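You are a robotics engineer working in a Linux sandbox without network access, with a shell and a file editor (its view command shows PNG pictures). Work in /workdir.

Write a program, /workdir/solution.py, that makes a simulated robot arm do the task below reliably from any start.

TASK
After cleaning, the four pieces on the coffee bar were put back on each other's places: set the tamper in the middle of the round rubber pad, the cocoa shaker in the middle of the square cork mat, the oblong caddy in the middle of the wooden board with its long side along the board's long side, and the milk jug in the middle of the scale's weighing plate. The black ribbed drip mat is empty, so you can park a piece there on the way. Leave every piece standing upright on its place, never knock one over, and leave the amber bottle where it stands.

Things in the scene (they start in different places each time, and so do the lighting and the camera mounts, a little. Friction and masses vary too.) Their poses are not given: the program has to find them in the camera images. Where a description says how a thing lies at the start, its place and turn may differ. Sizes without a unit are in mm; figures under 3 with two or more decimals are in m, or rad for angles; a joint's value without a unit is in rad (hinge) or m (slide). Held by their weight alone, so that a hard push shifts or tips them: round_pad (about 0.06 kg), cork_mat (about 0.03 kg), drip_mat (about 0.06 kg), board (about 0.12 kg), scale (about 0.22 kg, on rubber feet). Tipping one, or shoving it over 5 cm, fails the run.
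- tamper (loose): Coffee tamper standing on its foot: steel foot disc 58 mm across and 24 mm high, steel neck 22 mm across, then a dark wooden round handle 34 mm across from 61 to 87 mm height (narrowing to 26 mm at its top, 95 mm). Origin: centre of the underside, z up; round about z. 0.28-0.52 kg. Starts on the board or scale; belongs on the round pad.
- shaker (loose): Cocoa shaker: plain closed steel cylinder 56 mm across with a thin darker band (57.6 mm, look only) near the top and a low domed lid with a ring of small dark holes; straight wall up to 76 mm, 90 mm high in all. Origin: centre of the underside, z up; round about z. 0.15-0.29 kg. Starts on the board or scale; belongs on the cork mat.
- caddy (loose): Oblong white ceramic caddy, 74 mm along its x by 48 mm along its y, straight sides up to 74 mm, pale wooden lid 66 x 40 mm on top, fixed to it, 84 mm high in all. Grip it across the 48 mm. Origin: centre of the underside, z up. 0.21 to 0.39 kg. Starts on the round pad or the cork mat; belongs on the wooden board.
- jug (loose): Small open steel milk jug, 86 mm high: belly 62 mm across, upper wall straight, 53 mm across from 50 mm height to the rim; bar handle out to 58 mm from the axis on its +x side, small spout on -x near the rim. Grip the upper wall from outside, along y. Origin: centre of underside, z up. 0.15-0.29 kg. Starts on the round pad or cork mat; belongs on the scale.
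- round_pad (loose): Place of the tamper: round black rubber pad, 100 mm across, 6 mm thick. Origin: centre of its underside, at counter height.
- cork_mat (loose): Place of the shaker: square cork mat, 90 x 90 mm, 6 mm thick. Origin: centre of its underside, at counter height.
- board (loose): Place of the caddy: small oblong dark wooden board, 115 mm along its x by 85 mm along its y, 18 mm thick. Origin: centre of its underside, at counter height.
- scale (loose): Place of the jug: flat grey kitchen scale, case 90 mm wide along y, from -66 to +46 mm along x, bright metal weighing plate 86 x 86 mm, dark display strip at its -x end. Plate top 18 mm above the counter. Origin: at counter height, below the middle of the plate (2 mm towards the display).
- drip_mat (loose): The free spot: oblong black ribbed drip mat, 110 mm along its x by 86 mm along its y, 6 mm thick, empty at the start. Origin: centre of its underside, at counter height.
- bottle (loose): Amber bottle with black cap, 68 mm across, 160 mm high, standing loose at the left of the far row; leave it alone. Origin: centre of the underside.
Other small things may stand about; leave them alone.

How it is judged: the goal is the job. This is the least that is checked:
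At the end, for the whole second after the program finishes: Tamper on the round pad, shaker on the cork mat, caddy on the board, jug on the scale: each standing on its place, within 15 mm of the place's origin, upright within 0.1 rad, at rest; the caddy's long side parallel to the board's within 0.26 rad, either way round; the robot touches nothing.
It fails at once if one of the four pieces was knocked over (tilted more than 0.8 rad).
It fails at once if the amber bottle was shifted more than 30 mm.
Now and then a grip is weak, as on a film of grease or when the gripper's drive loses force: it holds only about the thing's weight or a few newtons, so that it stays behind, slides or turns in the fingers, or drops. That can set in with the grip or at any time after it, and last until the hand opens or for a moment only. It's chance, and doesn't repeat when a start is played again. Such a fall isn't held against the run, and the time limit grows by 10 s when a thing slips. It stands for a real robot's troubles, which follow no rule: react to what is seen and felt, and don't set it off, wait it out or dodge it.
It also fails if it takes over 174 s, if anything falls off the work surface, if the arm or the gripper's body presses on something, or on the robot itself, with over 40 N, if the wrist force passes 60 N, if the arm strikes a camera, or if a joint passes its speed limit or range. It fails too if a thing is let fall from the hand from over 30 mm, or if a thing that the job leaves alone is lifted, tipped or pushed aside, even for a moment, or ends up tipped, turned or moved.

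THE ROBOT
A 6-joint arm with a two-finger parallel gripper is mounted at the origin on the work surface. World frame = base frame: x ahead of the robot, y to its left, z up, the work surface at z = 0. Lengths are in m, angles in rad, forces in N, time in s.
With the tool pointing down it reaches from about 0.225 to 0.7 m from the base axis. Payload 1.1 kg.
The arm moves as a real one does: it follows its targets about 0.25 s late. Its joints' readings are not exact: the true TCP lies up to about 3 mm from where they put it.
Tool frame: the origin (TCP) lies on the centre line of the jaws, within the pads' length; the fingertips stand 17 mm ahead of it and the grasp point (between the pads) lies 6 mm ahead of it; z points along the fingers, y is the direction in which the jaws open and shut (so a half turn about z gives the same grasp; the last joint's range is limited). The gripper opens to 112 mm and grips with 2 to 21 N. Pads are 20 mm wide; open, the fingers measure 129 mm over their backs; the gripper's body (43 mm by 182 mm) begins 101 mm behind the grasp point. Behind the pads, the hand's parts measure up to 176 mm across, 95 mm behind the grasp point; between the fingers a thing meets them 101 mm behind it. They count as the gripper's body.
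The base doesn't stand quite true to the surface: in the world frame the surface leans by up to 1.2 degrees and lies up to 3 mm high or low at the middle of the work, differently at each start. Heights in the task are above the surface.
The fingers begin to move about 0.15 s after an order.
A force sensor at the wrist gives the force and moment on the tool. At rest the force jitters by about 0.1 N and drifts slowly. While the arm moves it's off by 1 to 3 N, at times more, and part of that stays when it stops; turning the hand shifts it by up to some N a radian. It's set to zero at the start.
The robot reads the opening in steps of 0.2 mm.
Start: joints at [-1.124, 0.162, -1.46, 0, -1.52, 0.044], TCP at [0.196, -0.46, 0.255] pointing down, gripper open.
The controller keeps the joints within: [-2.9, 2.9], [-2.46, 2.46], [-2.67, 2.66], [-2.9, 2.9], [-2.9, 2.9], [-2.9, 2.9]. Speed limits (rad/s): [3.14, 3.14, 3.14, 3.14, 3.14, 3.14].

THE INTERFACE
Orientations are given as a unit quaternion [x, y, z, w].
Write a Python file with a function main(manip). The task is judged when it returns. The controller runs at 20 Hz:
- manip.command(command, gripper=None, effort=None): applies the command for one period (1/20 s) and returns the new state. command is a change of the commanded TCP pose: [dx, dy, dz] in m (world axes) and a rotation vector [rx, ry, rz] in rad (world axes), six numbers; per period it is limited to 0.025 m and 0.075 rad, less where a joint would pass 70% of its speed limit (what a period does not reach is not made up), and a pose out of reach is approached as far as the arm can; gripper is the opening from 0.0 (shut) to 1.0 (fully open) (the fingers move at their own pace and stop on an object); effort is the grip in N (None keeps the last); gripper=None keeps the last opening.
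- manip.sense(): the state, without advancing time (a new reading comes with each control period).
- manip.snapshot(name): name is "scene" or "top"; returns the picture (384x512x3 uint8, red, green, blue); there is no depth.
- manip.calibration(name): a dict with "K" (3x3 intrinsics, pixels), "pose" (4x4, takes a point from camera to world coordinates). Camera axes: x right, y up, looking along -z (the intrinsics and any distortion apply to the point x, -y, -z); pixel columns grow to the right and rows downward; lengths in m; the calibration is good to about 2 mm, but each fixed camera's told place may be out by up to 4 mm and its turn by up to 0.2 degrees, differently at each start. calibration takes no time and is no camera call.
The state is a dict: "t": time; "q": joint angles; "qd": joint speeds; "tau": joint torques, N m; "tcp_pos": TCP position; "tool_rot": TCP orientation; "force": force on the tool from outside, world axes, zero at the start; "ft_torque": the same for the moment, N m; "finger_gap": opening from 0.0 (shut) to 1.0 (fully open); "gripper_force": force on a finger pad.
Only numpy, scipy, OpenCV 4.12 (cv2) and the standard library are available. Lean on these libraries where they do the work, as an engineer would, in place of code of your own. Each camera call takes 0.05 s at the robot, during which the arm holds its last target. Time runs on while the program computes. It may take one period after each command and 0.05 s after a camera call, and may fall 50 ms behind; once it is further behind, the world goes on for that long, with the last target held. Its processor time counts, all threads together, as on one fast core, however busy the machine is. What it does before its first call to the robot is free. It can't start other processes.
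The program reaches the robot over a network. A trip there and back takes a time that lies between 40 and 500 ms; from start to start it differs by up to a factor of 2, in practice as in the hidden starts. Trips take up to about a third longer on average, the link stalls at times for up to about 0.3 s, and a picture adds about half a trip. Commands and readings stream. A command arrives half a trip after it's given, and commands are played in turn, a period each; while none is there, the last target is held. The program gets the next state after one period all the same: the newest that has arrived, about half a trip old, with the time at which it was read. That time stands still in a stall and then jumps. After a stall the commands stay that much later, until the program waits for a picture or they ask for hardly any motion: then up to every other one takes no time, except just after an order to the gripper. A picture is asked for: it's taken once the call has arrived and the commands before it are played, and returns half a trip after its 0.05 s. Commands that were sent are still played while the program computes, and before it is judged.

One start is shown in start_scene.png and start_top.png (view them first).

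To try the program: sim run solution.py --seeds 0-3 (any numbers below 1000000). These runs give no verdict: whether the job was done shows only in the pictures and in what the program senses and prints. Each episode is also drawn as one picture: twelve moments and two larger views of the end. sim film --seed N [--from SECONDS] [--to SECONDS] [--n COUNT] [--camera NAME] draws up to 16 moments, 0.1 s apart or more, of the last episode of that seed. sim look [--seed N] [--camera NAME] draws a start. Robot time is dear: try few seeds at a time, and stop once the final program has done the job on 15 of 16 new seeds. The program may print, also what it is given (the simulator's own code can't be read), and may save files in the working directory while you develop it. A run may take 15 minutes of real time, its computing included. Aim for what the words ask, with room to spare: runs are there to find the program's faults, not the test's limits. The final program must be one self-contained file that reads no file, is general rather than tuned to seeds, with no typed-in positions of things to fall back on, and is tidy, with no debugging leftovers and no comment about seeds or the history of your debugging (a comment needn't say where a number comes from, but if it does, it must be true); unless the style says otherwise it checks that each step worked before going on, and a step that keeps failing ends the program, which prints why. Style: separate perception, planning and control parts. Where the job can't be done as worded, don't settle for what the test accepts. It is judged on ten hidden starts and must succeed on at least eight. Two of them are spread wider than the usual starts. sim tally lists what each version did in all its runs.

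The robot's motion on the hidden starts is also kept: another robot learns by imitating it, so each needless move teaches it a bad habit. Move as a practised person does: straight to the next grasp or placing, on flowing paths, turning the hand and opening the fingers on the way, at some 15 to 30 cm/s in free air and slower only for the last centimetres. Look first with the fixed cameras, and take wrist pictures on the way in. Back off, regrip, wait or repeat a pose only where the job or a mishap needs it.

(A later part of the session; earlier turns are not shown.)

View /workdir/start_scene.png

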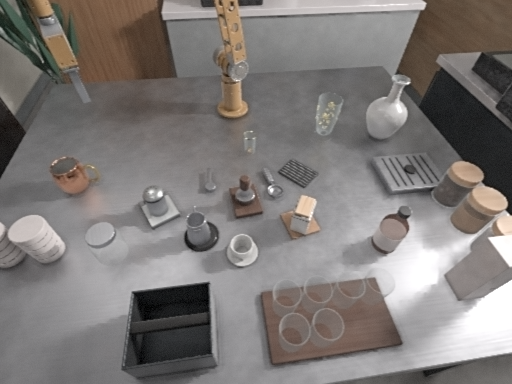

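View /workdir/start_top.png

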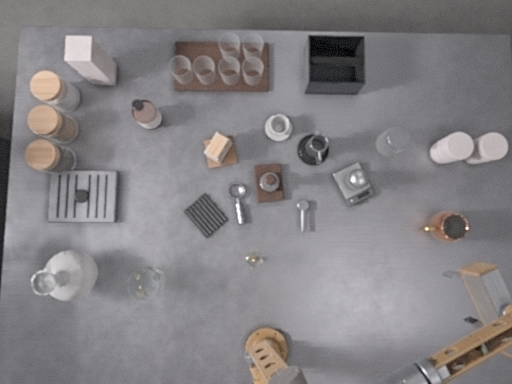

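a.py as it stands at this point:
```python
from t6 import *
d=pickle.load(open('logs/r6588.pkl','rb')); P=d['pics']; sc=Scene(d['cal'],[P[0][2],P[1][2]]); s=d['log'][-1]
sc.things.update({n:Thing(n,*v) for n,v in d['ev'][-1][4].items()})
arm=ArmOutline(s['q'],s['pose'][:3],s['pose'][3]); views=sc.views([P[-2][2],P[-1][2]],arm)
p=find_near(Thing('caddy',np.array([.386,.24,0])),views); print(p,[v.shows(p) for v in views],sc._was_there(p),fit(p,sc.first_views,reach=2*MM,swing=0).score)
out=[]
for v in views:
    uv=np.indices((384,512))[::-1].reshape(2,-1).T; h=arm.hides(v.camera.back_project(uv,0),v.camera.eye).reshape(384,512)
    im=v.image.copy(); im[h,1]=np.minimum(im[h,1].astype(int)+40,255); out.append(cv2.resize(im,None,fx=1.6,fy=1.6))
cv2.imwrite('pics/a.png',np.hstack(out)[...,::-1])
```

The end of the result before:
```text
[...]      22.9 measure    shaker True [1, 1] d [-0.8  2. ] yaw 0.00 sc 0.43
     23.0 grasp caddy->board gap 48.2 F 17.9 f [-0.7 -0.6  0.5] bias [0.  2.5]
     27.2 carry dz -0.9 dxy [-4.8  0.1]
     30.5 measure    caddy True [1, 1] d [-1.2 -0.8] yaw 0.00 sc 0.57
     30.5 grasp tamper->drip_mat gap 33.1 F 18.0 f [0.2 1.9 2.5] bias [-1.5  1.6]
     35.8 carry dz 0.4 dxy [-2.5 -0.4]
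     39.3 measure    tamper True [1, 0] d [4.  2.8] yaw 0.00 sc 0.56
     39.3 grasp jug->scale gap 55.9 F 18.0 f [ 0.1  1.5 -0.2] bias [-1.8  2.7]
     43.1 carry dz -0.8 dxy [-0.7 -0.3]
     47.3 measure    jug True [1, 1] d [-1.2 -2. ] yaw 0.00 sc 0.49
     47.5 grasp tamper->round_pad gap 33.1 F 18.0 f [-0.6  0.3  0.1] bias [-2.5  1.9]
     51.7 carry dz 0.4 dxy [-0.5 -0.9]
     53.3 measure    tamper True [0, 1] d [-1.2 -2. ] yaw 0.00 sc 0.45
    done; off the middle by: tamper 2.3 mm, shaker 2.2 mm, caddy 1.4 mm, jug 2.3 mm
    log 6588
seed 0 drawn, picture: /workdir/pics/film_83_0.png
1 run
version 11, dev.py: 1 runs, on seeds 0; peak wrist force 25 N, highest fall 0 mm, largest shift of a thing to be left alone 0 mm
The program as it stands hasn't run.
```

```bash
cd /workdir; sim run solution.py --seeds 5000-5007 > f1.txt; grep -v printed f1.txt; sim tally | tail -1
```

```text
seed 5000: ran (42.98 s, 0.82 s of it while the program computed)
  peaks (forces smoothed over 0.04 s; joint_speed as a share of its limit): {'wrist_N': 15.96, 'joint_speed': 0.29}
    done; off the middle by: tamper 3.0 mm, shaker 2.3 mm, caddy 2.2 mm, jug 1.4 mm
seed 5001: ran (40.78 s, 0.9 s of it while the program computed)
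  peaks (forces smoothed over 0.04 s; joint_speed as a share of its limit): {'wrist_N': 10.9, 'joint_speed': 0.53}
    done; off the middle by: tamper 2.3 mm, shaker 1.4 mm, caddy 7.4 mm, jug 1.1 mm
seed 5002: ran (42.1 s, 0.95 s of it while the program computed)
  peaks (forces smoothed over 0.04 s; joint_speed as a share of its limit): {'wrist_N': 14.22, 'joint_speed': 0.32}
    done; off the middle by: tamper 2.8 mm, shaker 3.0 mm, caddy 2.9 mm, jug 3.4 mm
seed 5003: ran (39.03 s, 0.83 s of it while the program computed)
  peaks (forces smoothed over 0.04 s; joint_speed as a share of its limit): {'wrist_N': 12.74, 'joint_speed': 0.45}
    done; off the middle by: tamper 2.2 mm, shaker 3.8 mm, caddy 2.2 mm, jug 5.1 mm
seed 5004: ran (51.15 s, 0.82 s of it while the program computed)
  peaks (forces smoothed over 0.04 s; joint_speed as a share of its limit): {'wrist_N': 11.66, 'joint_speed': 0.37}
    done; off the middle by: tamper 2.0 mm, shaker 1.1 mm, caddy 2.8 mm, jug 2.3 mm
seed 5005: ran (52.38 s, 0.79 s of it while the program computed)
  peaks (forces smoothed over 0.04 s; joint_speed as a share of its limit): {'wrist_N': 15.44, 'joint_speed': 0.36}
    done; off the middle by: tamper 1.4 mm, shaker 4.0 mm, caddy 2.3 mm, jug 2.8 mm
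seed 5006: ran (39.26 s, 0.87 s of it while the program computed)
  peaks (forces smoothed over 0.04 s; joint_speed as a share of its limit): {'wrist_N': 12.63, 'joint_speed': 0.33}
    done; off the middle by: tamper 3.4 mm, shaker 2.0 mm, caddy 3.8 mm, jug 1.2 mm
seed 5007: ran (48.97 s, 0.83 s of it while the program computed)
  peaks (forces smoothed over 0.04 s; joint_speed as a share of its limit): {'wrist_N': 13.54, 'joint_speed': 0.41}
    done; off the middle by: tamper 3.0 mm, shaker 6.9 mm, caddy 1.1 mm, jug 2.2 mm
seed 5000 drawn, picture: /workdir/pics/film_91_5000.png
seed 5001 drawn, picture: /workdir/pics/film_91_5001.png
seed 5002 drawn, picture: /workdir/pics/film_91_5002.png
seed 5003 drawn, picture: /workdir/pics/film_91_5003.png
seed 5004 drawn, picture: /workdir/pics/film_91_5004.png
seed 5005 drawn, picture: /workdir/pics/film_91_5005.png
seed 5006 drawn, picture: /workdir/pics/film_91_5006.png
seed 5007 drawn, picture: /workdir/pics/film_91_5007.png
8 run
version 12, solution.py as it stands: 8 runs, on seeds 5000-5007; peak wrist force 16 N, highest fall 0 mm, largest shift of a thing to be left alone 1 mm
```

```bash
cd /workdir; sim run solution.py --seeds 5008-5015 > f2.txt; grep -v -e printed -e drawn f2.txt; sim tally | tail -1; cat > a.py <<'E'
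import cv2,glob,numpy as np
F=sorted(glob.glob('pics/film_*_50[01]?.png'),key=lambda f:f[-8:])
for j in range(2):
    T=[]
    for f in F[8*j:8*j+8]:
        im=cv2.imread(f); t=cv2.resize(im[675+150:675+350,600+100:600+520],None,fx=2.2,fy=2.2,interpolation=cv2.INTER_CUBIC)
        t=np.clip(t*(125/np.median(t)),0,255).astype('u1'); cv2.putText(t,f[-8:-4],(5,25),0,0.8,(0,255,255),2); T.append(t)
    cv2.imwrite('pics/e%d.png'%j,np.vstack([np.hstack(T[i:i+2]) for i in range(0,8,2)]))
E
python3 a.py
```

View /workdir/pics/e0.png

View /workdir/pics/e1.png

```text
seed 5008: ran (44.26 s, 0.98 s of it while the program computed)
  peaks (forces smoothed over 0.04 s; joint_speed as a share of its limit): {'wrist_N': 12.8, 'joint_speed': 0.5}
    done; off the middle by: tamper 2.8 mm, shaker 2.8 mm, caddy 0.8 mm, jug 2.9 mm
seed 5009: ran (47.56 s, 0.94 s of it while the program computed)
  peaks (forces smoothed over 0.04 s; joint_speed as a share of its limit): {'wrist_N': 10.53, 'joint_speed': 0.48}
    done; off the middle by: tamper 2.9 mm, shaker 4.3 mm, caddy 2.8 mm, jug 3.0 mm
seed 5010: ran (43.29 s, 1.01 s of it while the program computed)
  peaks (forces smoothed over 0.04 s; joint_speed as a share of its limit): {'wrist_N': 13.24, 'joint_speed': 0.56}
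    the grip on the jug is weak; gripping again
    the grip on the jug is weak; gripping again
    done; off the middle by: tamper 4.3 mm, shaker 3.0 mm, caddy 1.4 mm, jug 2.2 mm
seed 5011: ran (38.49 s, 1.0 s of it while the program computed)
  peaks (forces smoothed over 0.04 s; joint_speed as a share of its limit): {'wrist_N': 10.47, 'joint_speed': 0.54}
    done; off the middle by: tamper 1.1 mm, shaker 0.8 mm, caddy 1.1 mm, jug 2.8 mm
seed 5012: ran (47.05 s, 0.78 s of it while the program computed)
  peaks (forces smoothed over 0.04 s; joint_speed as a share of its limit): {'wrist_N': 10.95, 'joint_speed': 0.47}
    done; off the middle by: tamper 2.0 mm, shaker 6.6 mm, caddy 1.1 mm, jug 1.2 mm
seed 5013: ran (51.99 s, 1.01 s of it while the program computed)
  peaks (forces smoothed over 0.04 s; joint_speed as a share of its limit): {'wrist_N': 13.7, 'joint_speed': 0.32}
    the grip on the shaker is weak; gripping again
    done; off the middle by: tamper 4.1 mm, shaker 2.0 mm, caddy 3.4 mm, jug 1.7 mm
seed 5014: ran (43.91 s, 0.85 s of it while the program computed)
  peaks (forces smoothed over 0.04 s; joint_speed as a share of its limit): {'wrist_N': 14.85, 'joint_speed': 0.47}
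    the grip on the jug is weak; gripping again
    done; off the middle by: tamper 2.8 mm, shaker 2.2 mm, caddy 4.1 mm, jug 6.8 mm
seed 5015: ran (41.71 s, 0.82 s of it while the program computed)
  peaks (forces smoothed over 0.04 s; joint_speed as a share of its limit): {'wrist_N': 14.47, 'joint_speed': 0.46}
    done; off the middle by: tamper 1.2 mm, shaker 0.8 mm, caddy 3.3 mm, jug 2.2 mm
8 run
version 12, solution.py as it stands: 16 runs, on seeds 5000-5015; peak wrist force 16 N, highest fall 0 mm, largest shift of a thing to be left alone 1 mm
```

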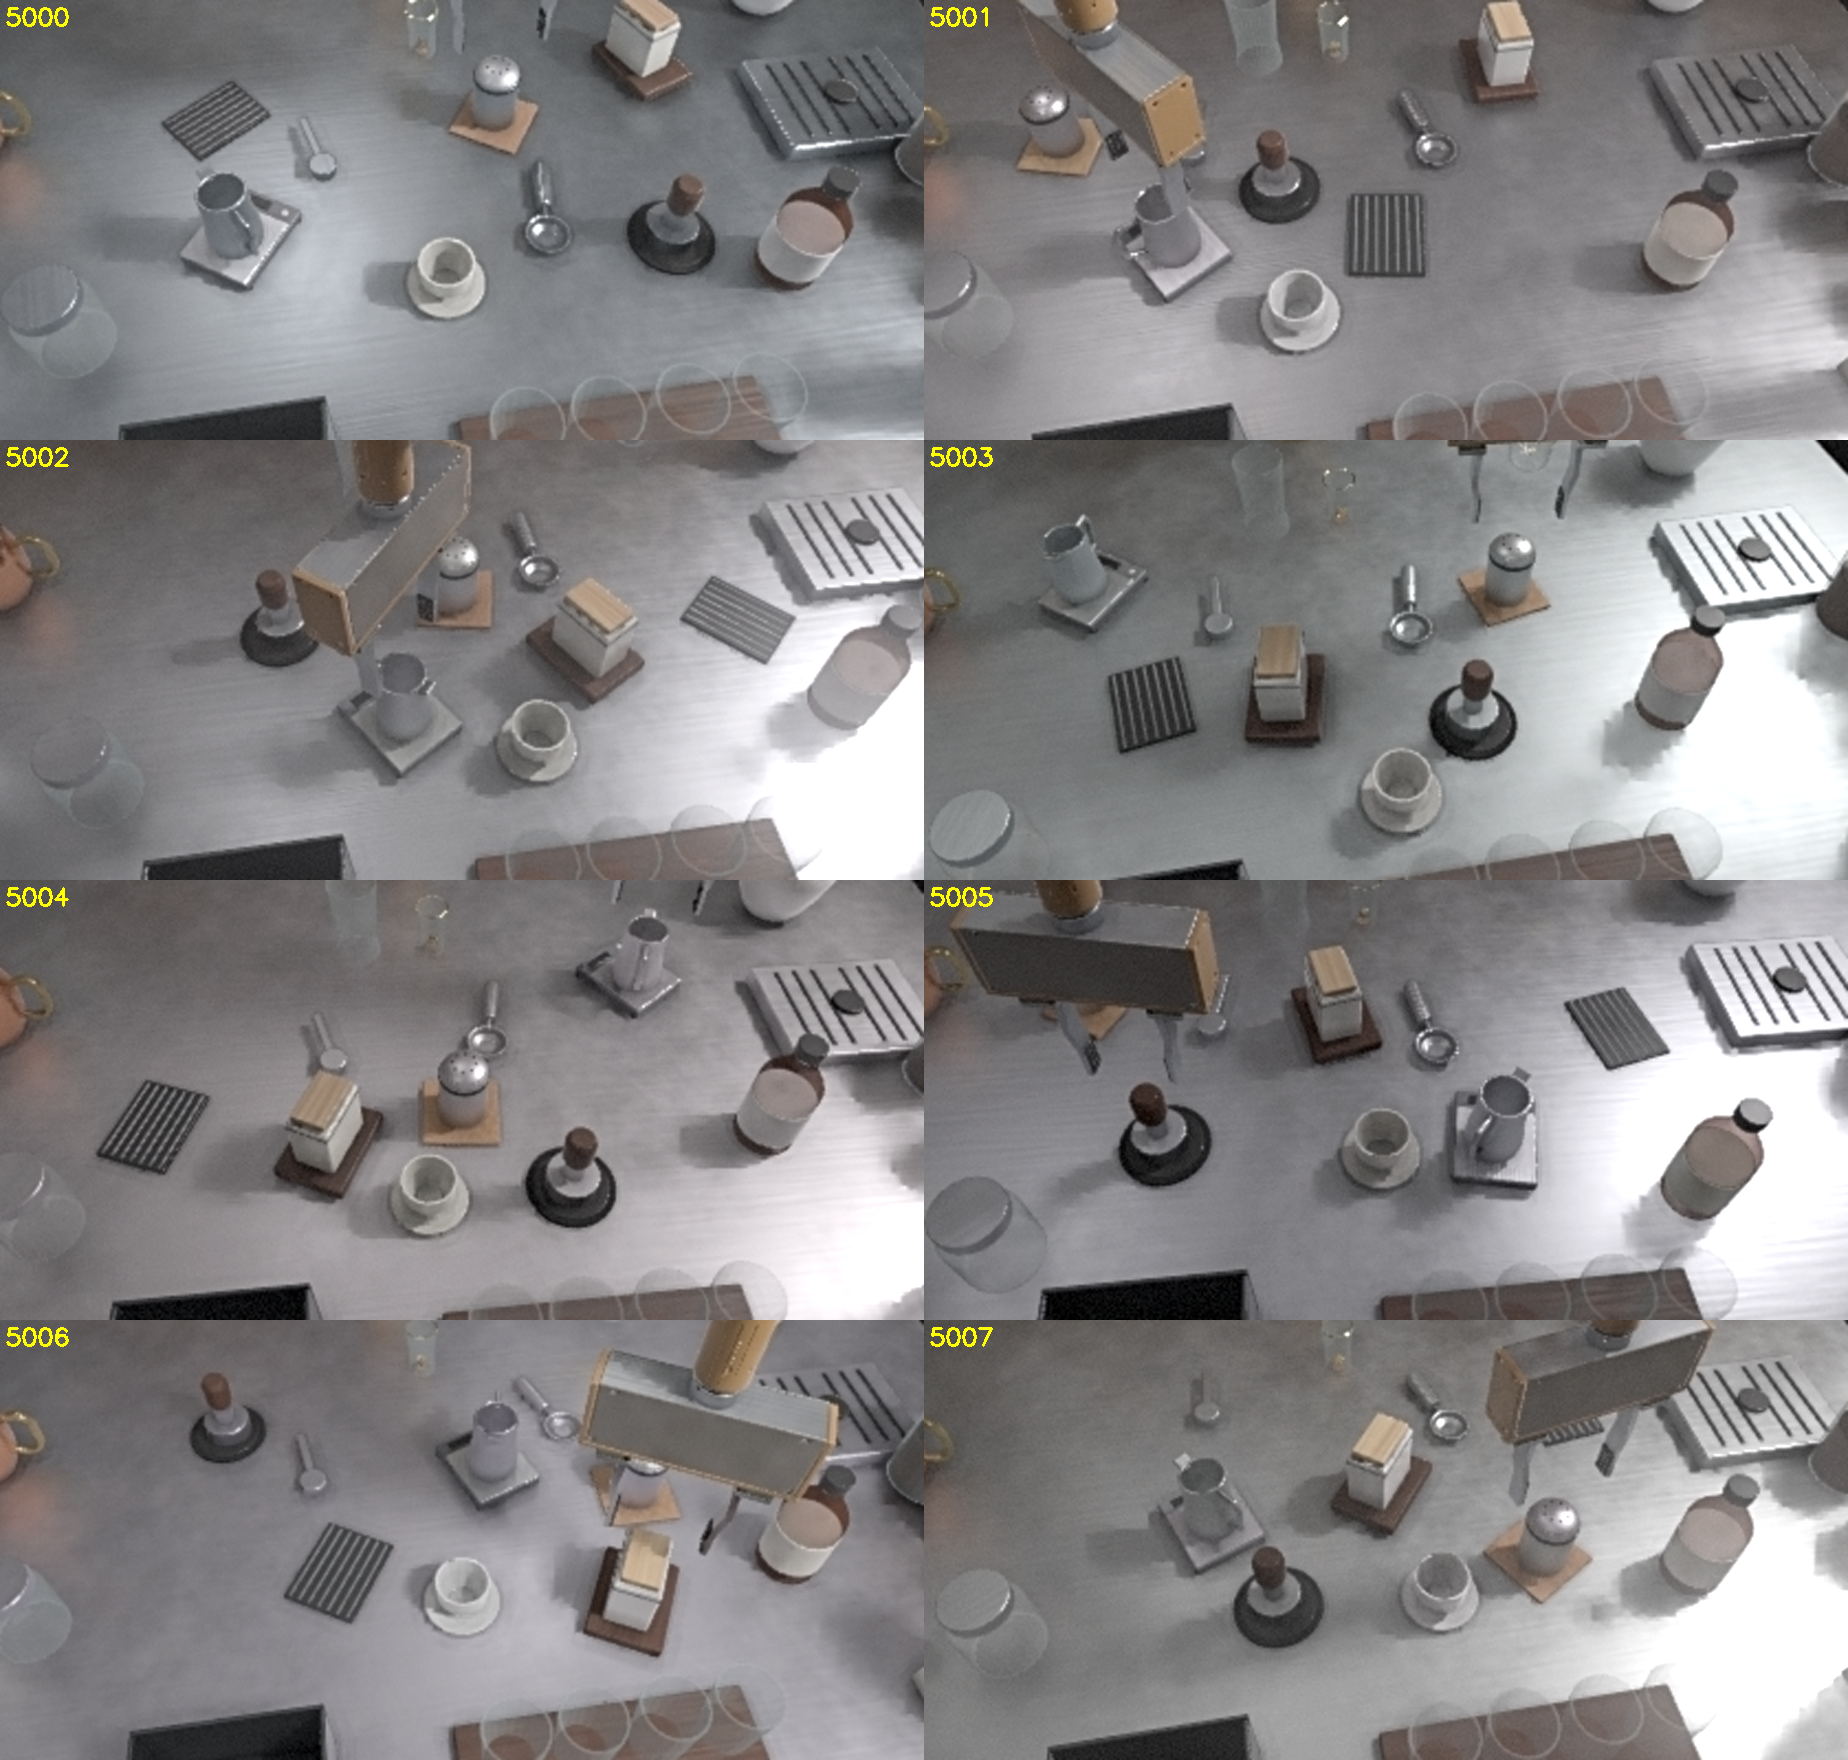

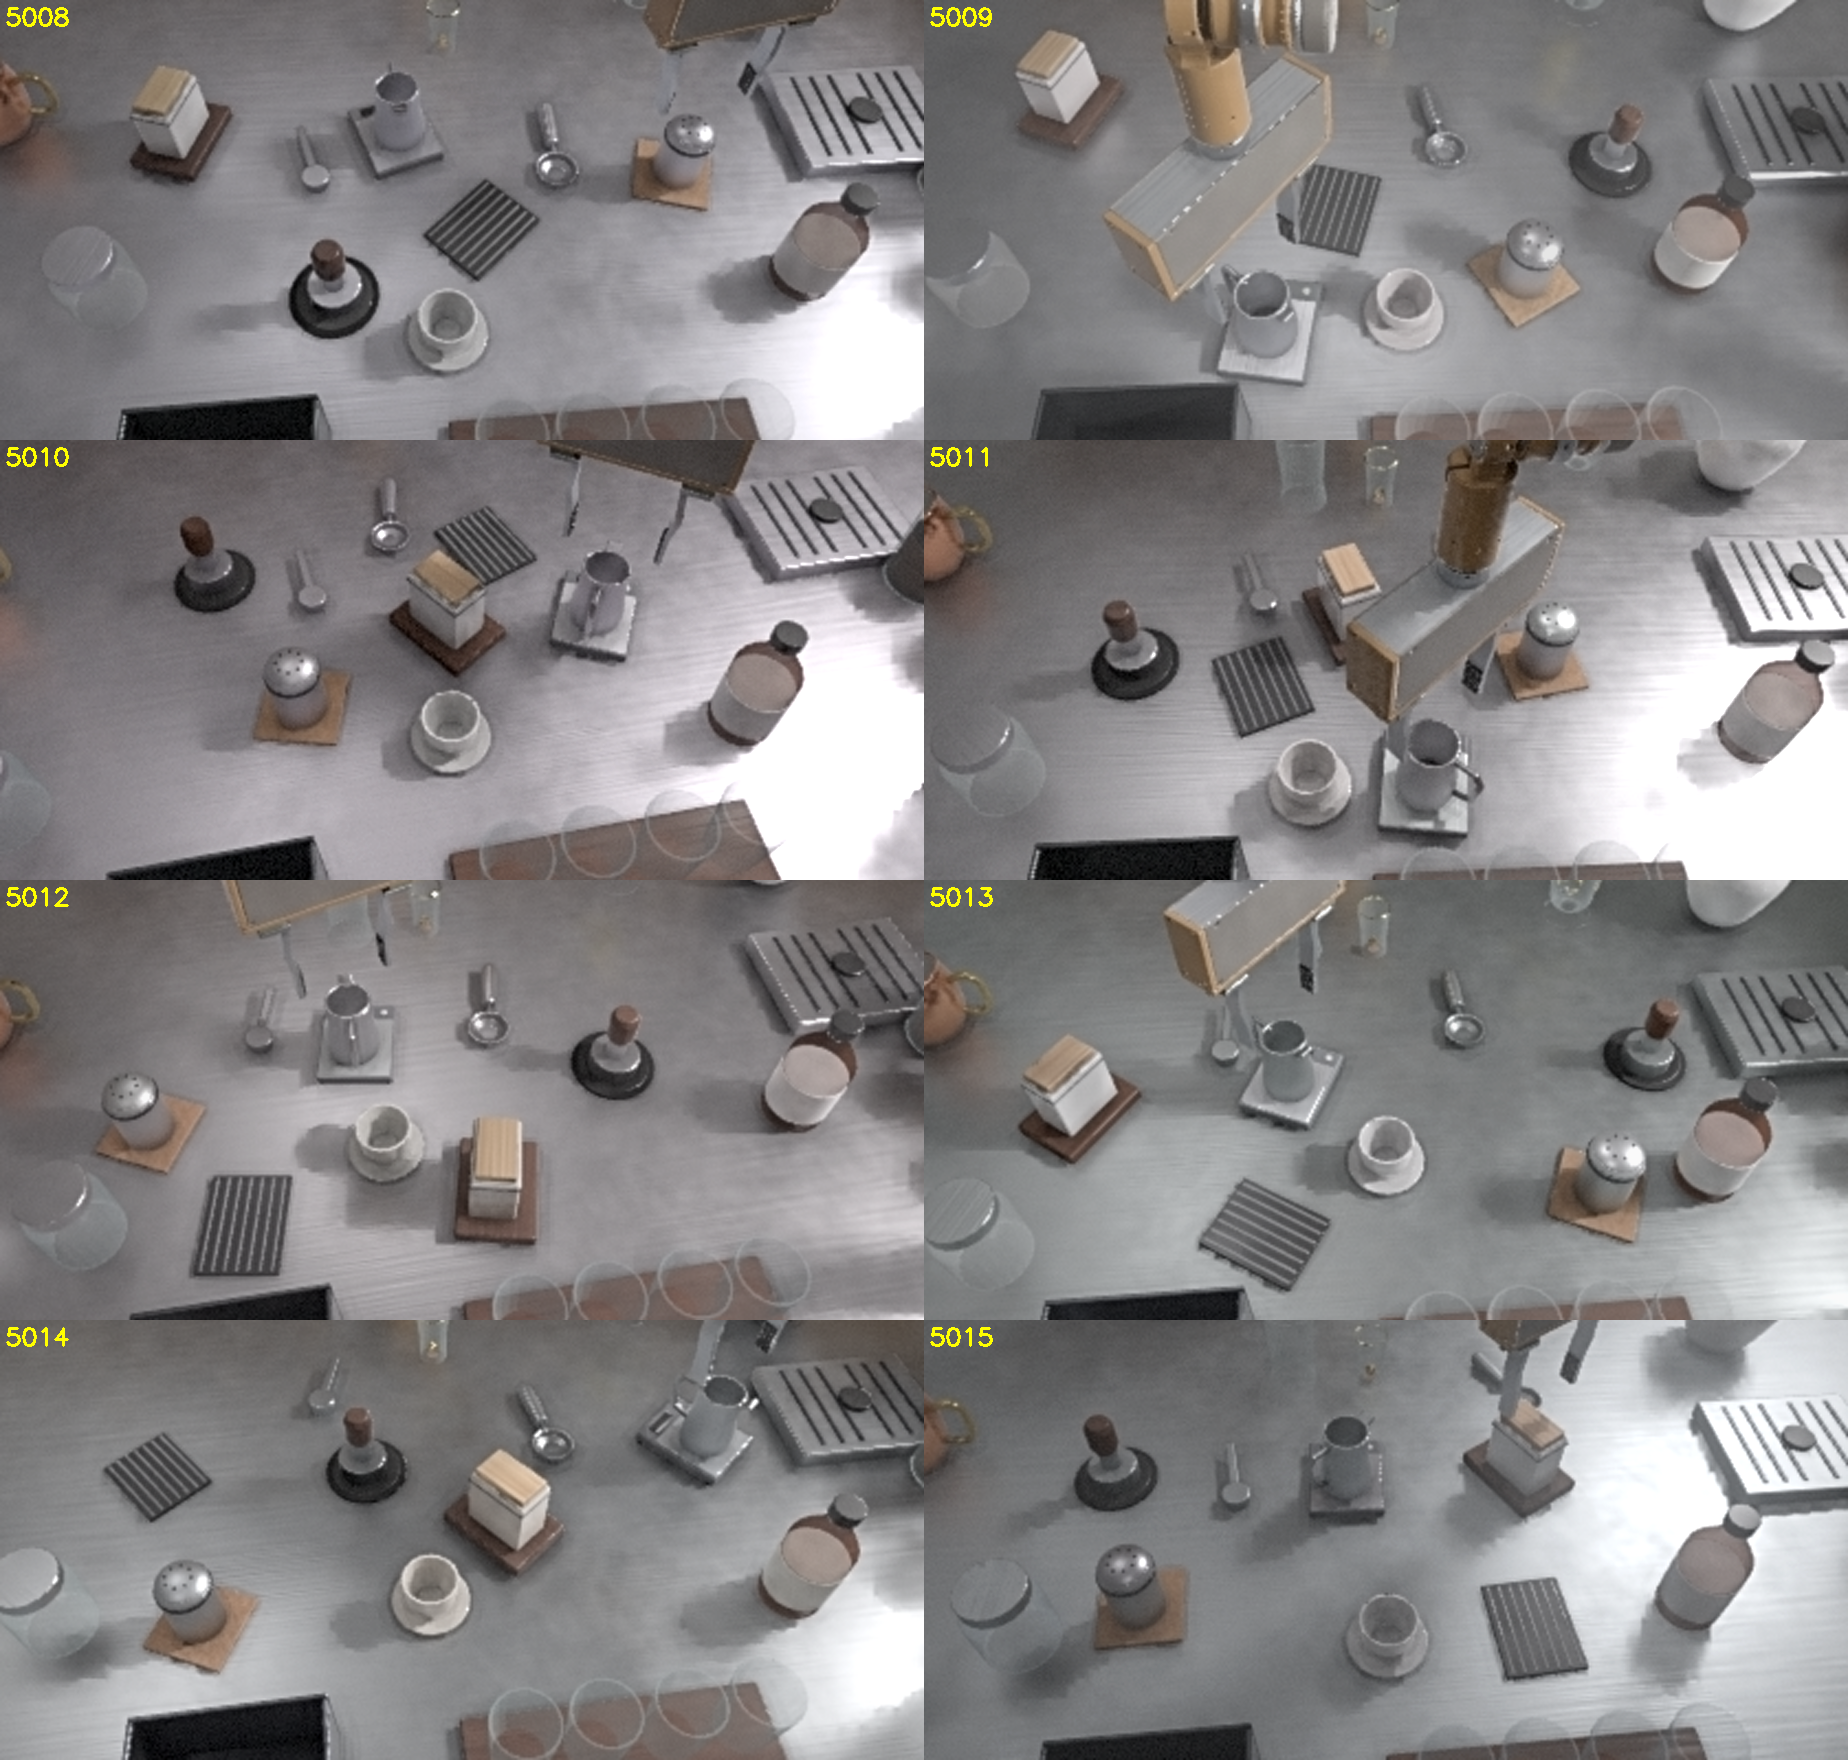

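```bash
cd /workdir; grep -n -i -E "seed|debug|pickle|open\(|print\(" solution.py; wc -l solution.py; sim tally | cut -c1-170
```

```text
904:    def open(self, opening, enough):
963:            print(f"the {piece} {mishap}; looking for it")
965:            self.arm.open(GRIPS[piece].opening, GRIPS[piece].width + 0.01)
1019:            print(f"the grip on the {piece} is weak; gripping again")
1022:            arm.open(width + 0.015, width + 0.008)
1041:            print(f"no touch was felt under the {piece}, though it is down at the {place}")
1045:        arm.open(grip.opening, grip.width + 0.006)
1077:        print(f"stopped: {failure}")
1079:    print("done; off the middle by: " + ", ".join(
1080 solution.py
version 1, grab.py: 2 runs, on seeds 0-1; peak wrist force 0 N, highest fall 0 mm, largest shift of a thing to be left alone 0 mm
version 2, grab.py: 14 runs, on seeds 2-15; peak wrist force 0 N, highest fall 0 mm, largest shift of a thing to be left alone 0 mm
version 3, probe.py: 1 runs, on seeds 0; peak wrist force 1 N, highest fall 0 mm, largest shift of a thing to be left alone 0 mm
version 4, dev.py: 2 runs, on seeds 0-1; peak wrist force 19 N, highest fall 0 mm, largest shift of a thing to be left alone 0 mm
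version 5, dev.py: 6 runs, on seeds 2-7; peak wrist force 18 N, highest fall 27 mm, largest shift of a thing to be left alone 0 mm
version 6, dev.py: 4 runs, on seeds 5,7,10,13; peak wrist force 14 N, highest fall 0 mm, largest shift of a thing to be left alone 2 mm
version 7, grab.py: 40 runs, on seeds 100-139; peak wrist force 0 N, highest fall 0 mm, largest shift of a thing to be left alone 0 mm
version 8, dev.py: 4 runs, on seeds 20-23; peak wrist force 11 N, highest fall 110 mm, largest shift of a thing to be left alone 76 mm
version 9, dev.py: 8 runs, on seeds 30-37; peak wrist force 17 N, highest fall 0 mm, largest shift of a thing to be left alone 1 mm
version 10, dev.py: 1 runs, on seeds 0; peak wrist force 24 N, highest fall 0 mm, largest shift of a thing to be left alone 0 mm
version 11, dev.py: 1 runs, on seeds 0; peak wrist force 25 N, highest fall 0 mm, largest shift of a thing to be left alone 0 mm
version 12, solution.py as it stands: 16 runs, on seeds 5000-5015; peak wrist force 16 N, highest fall 0 mm, largest shift of a thing to be left alone 1 mm
```

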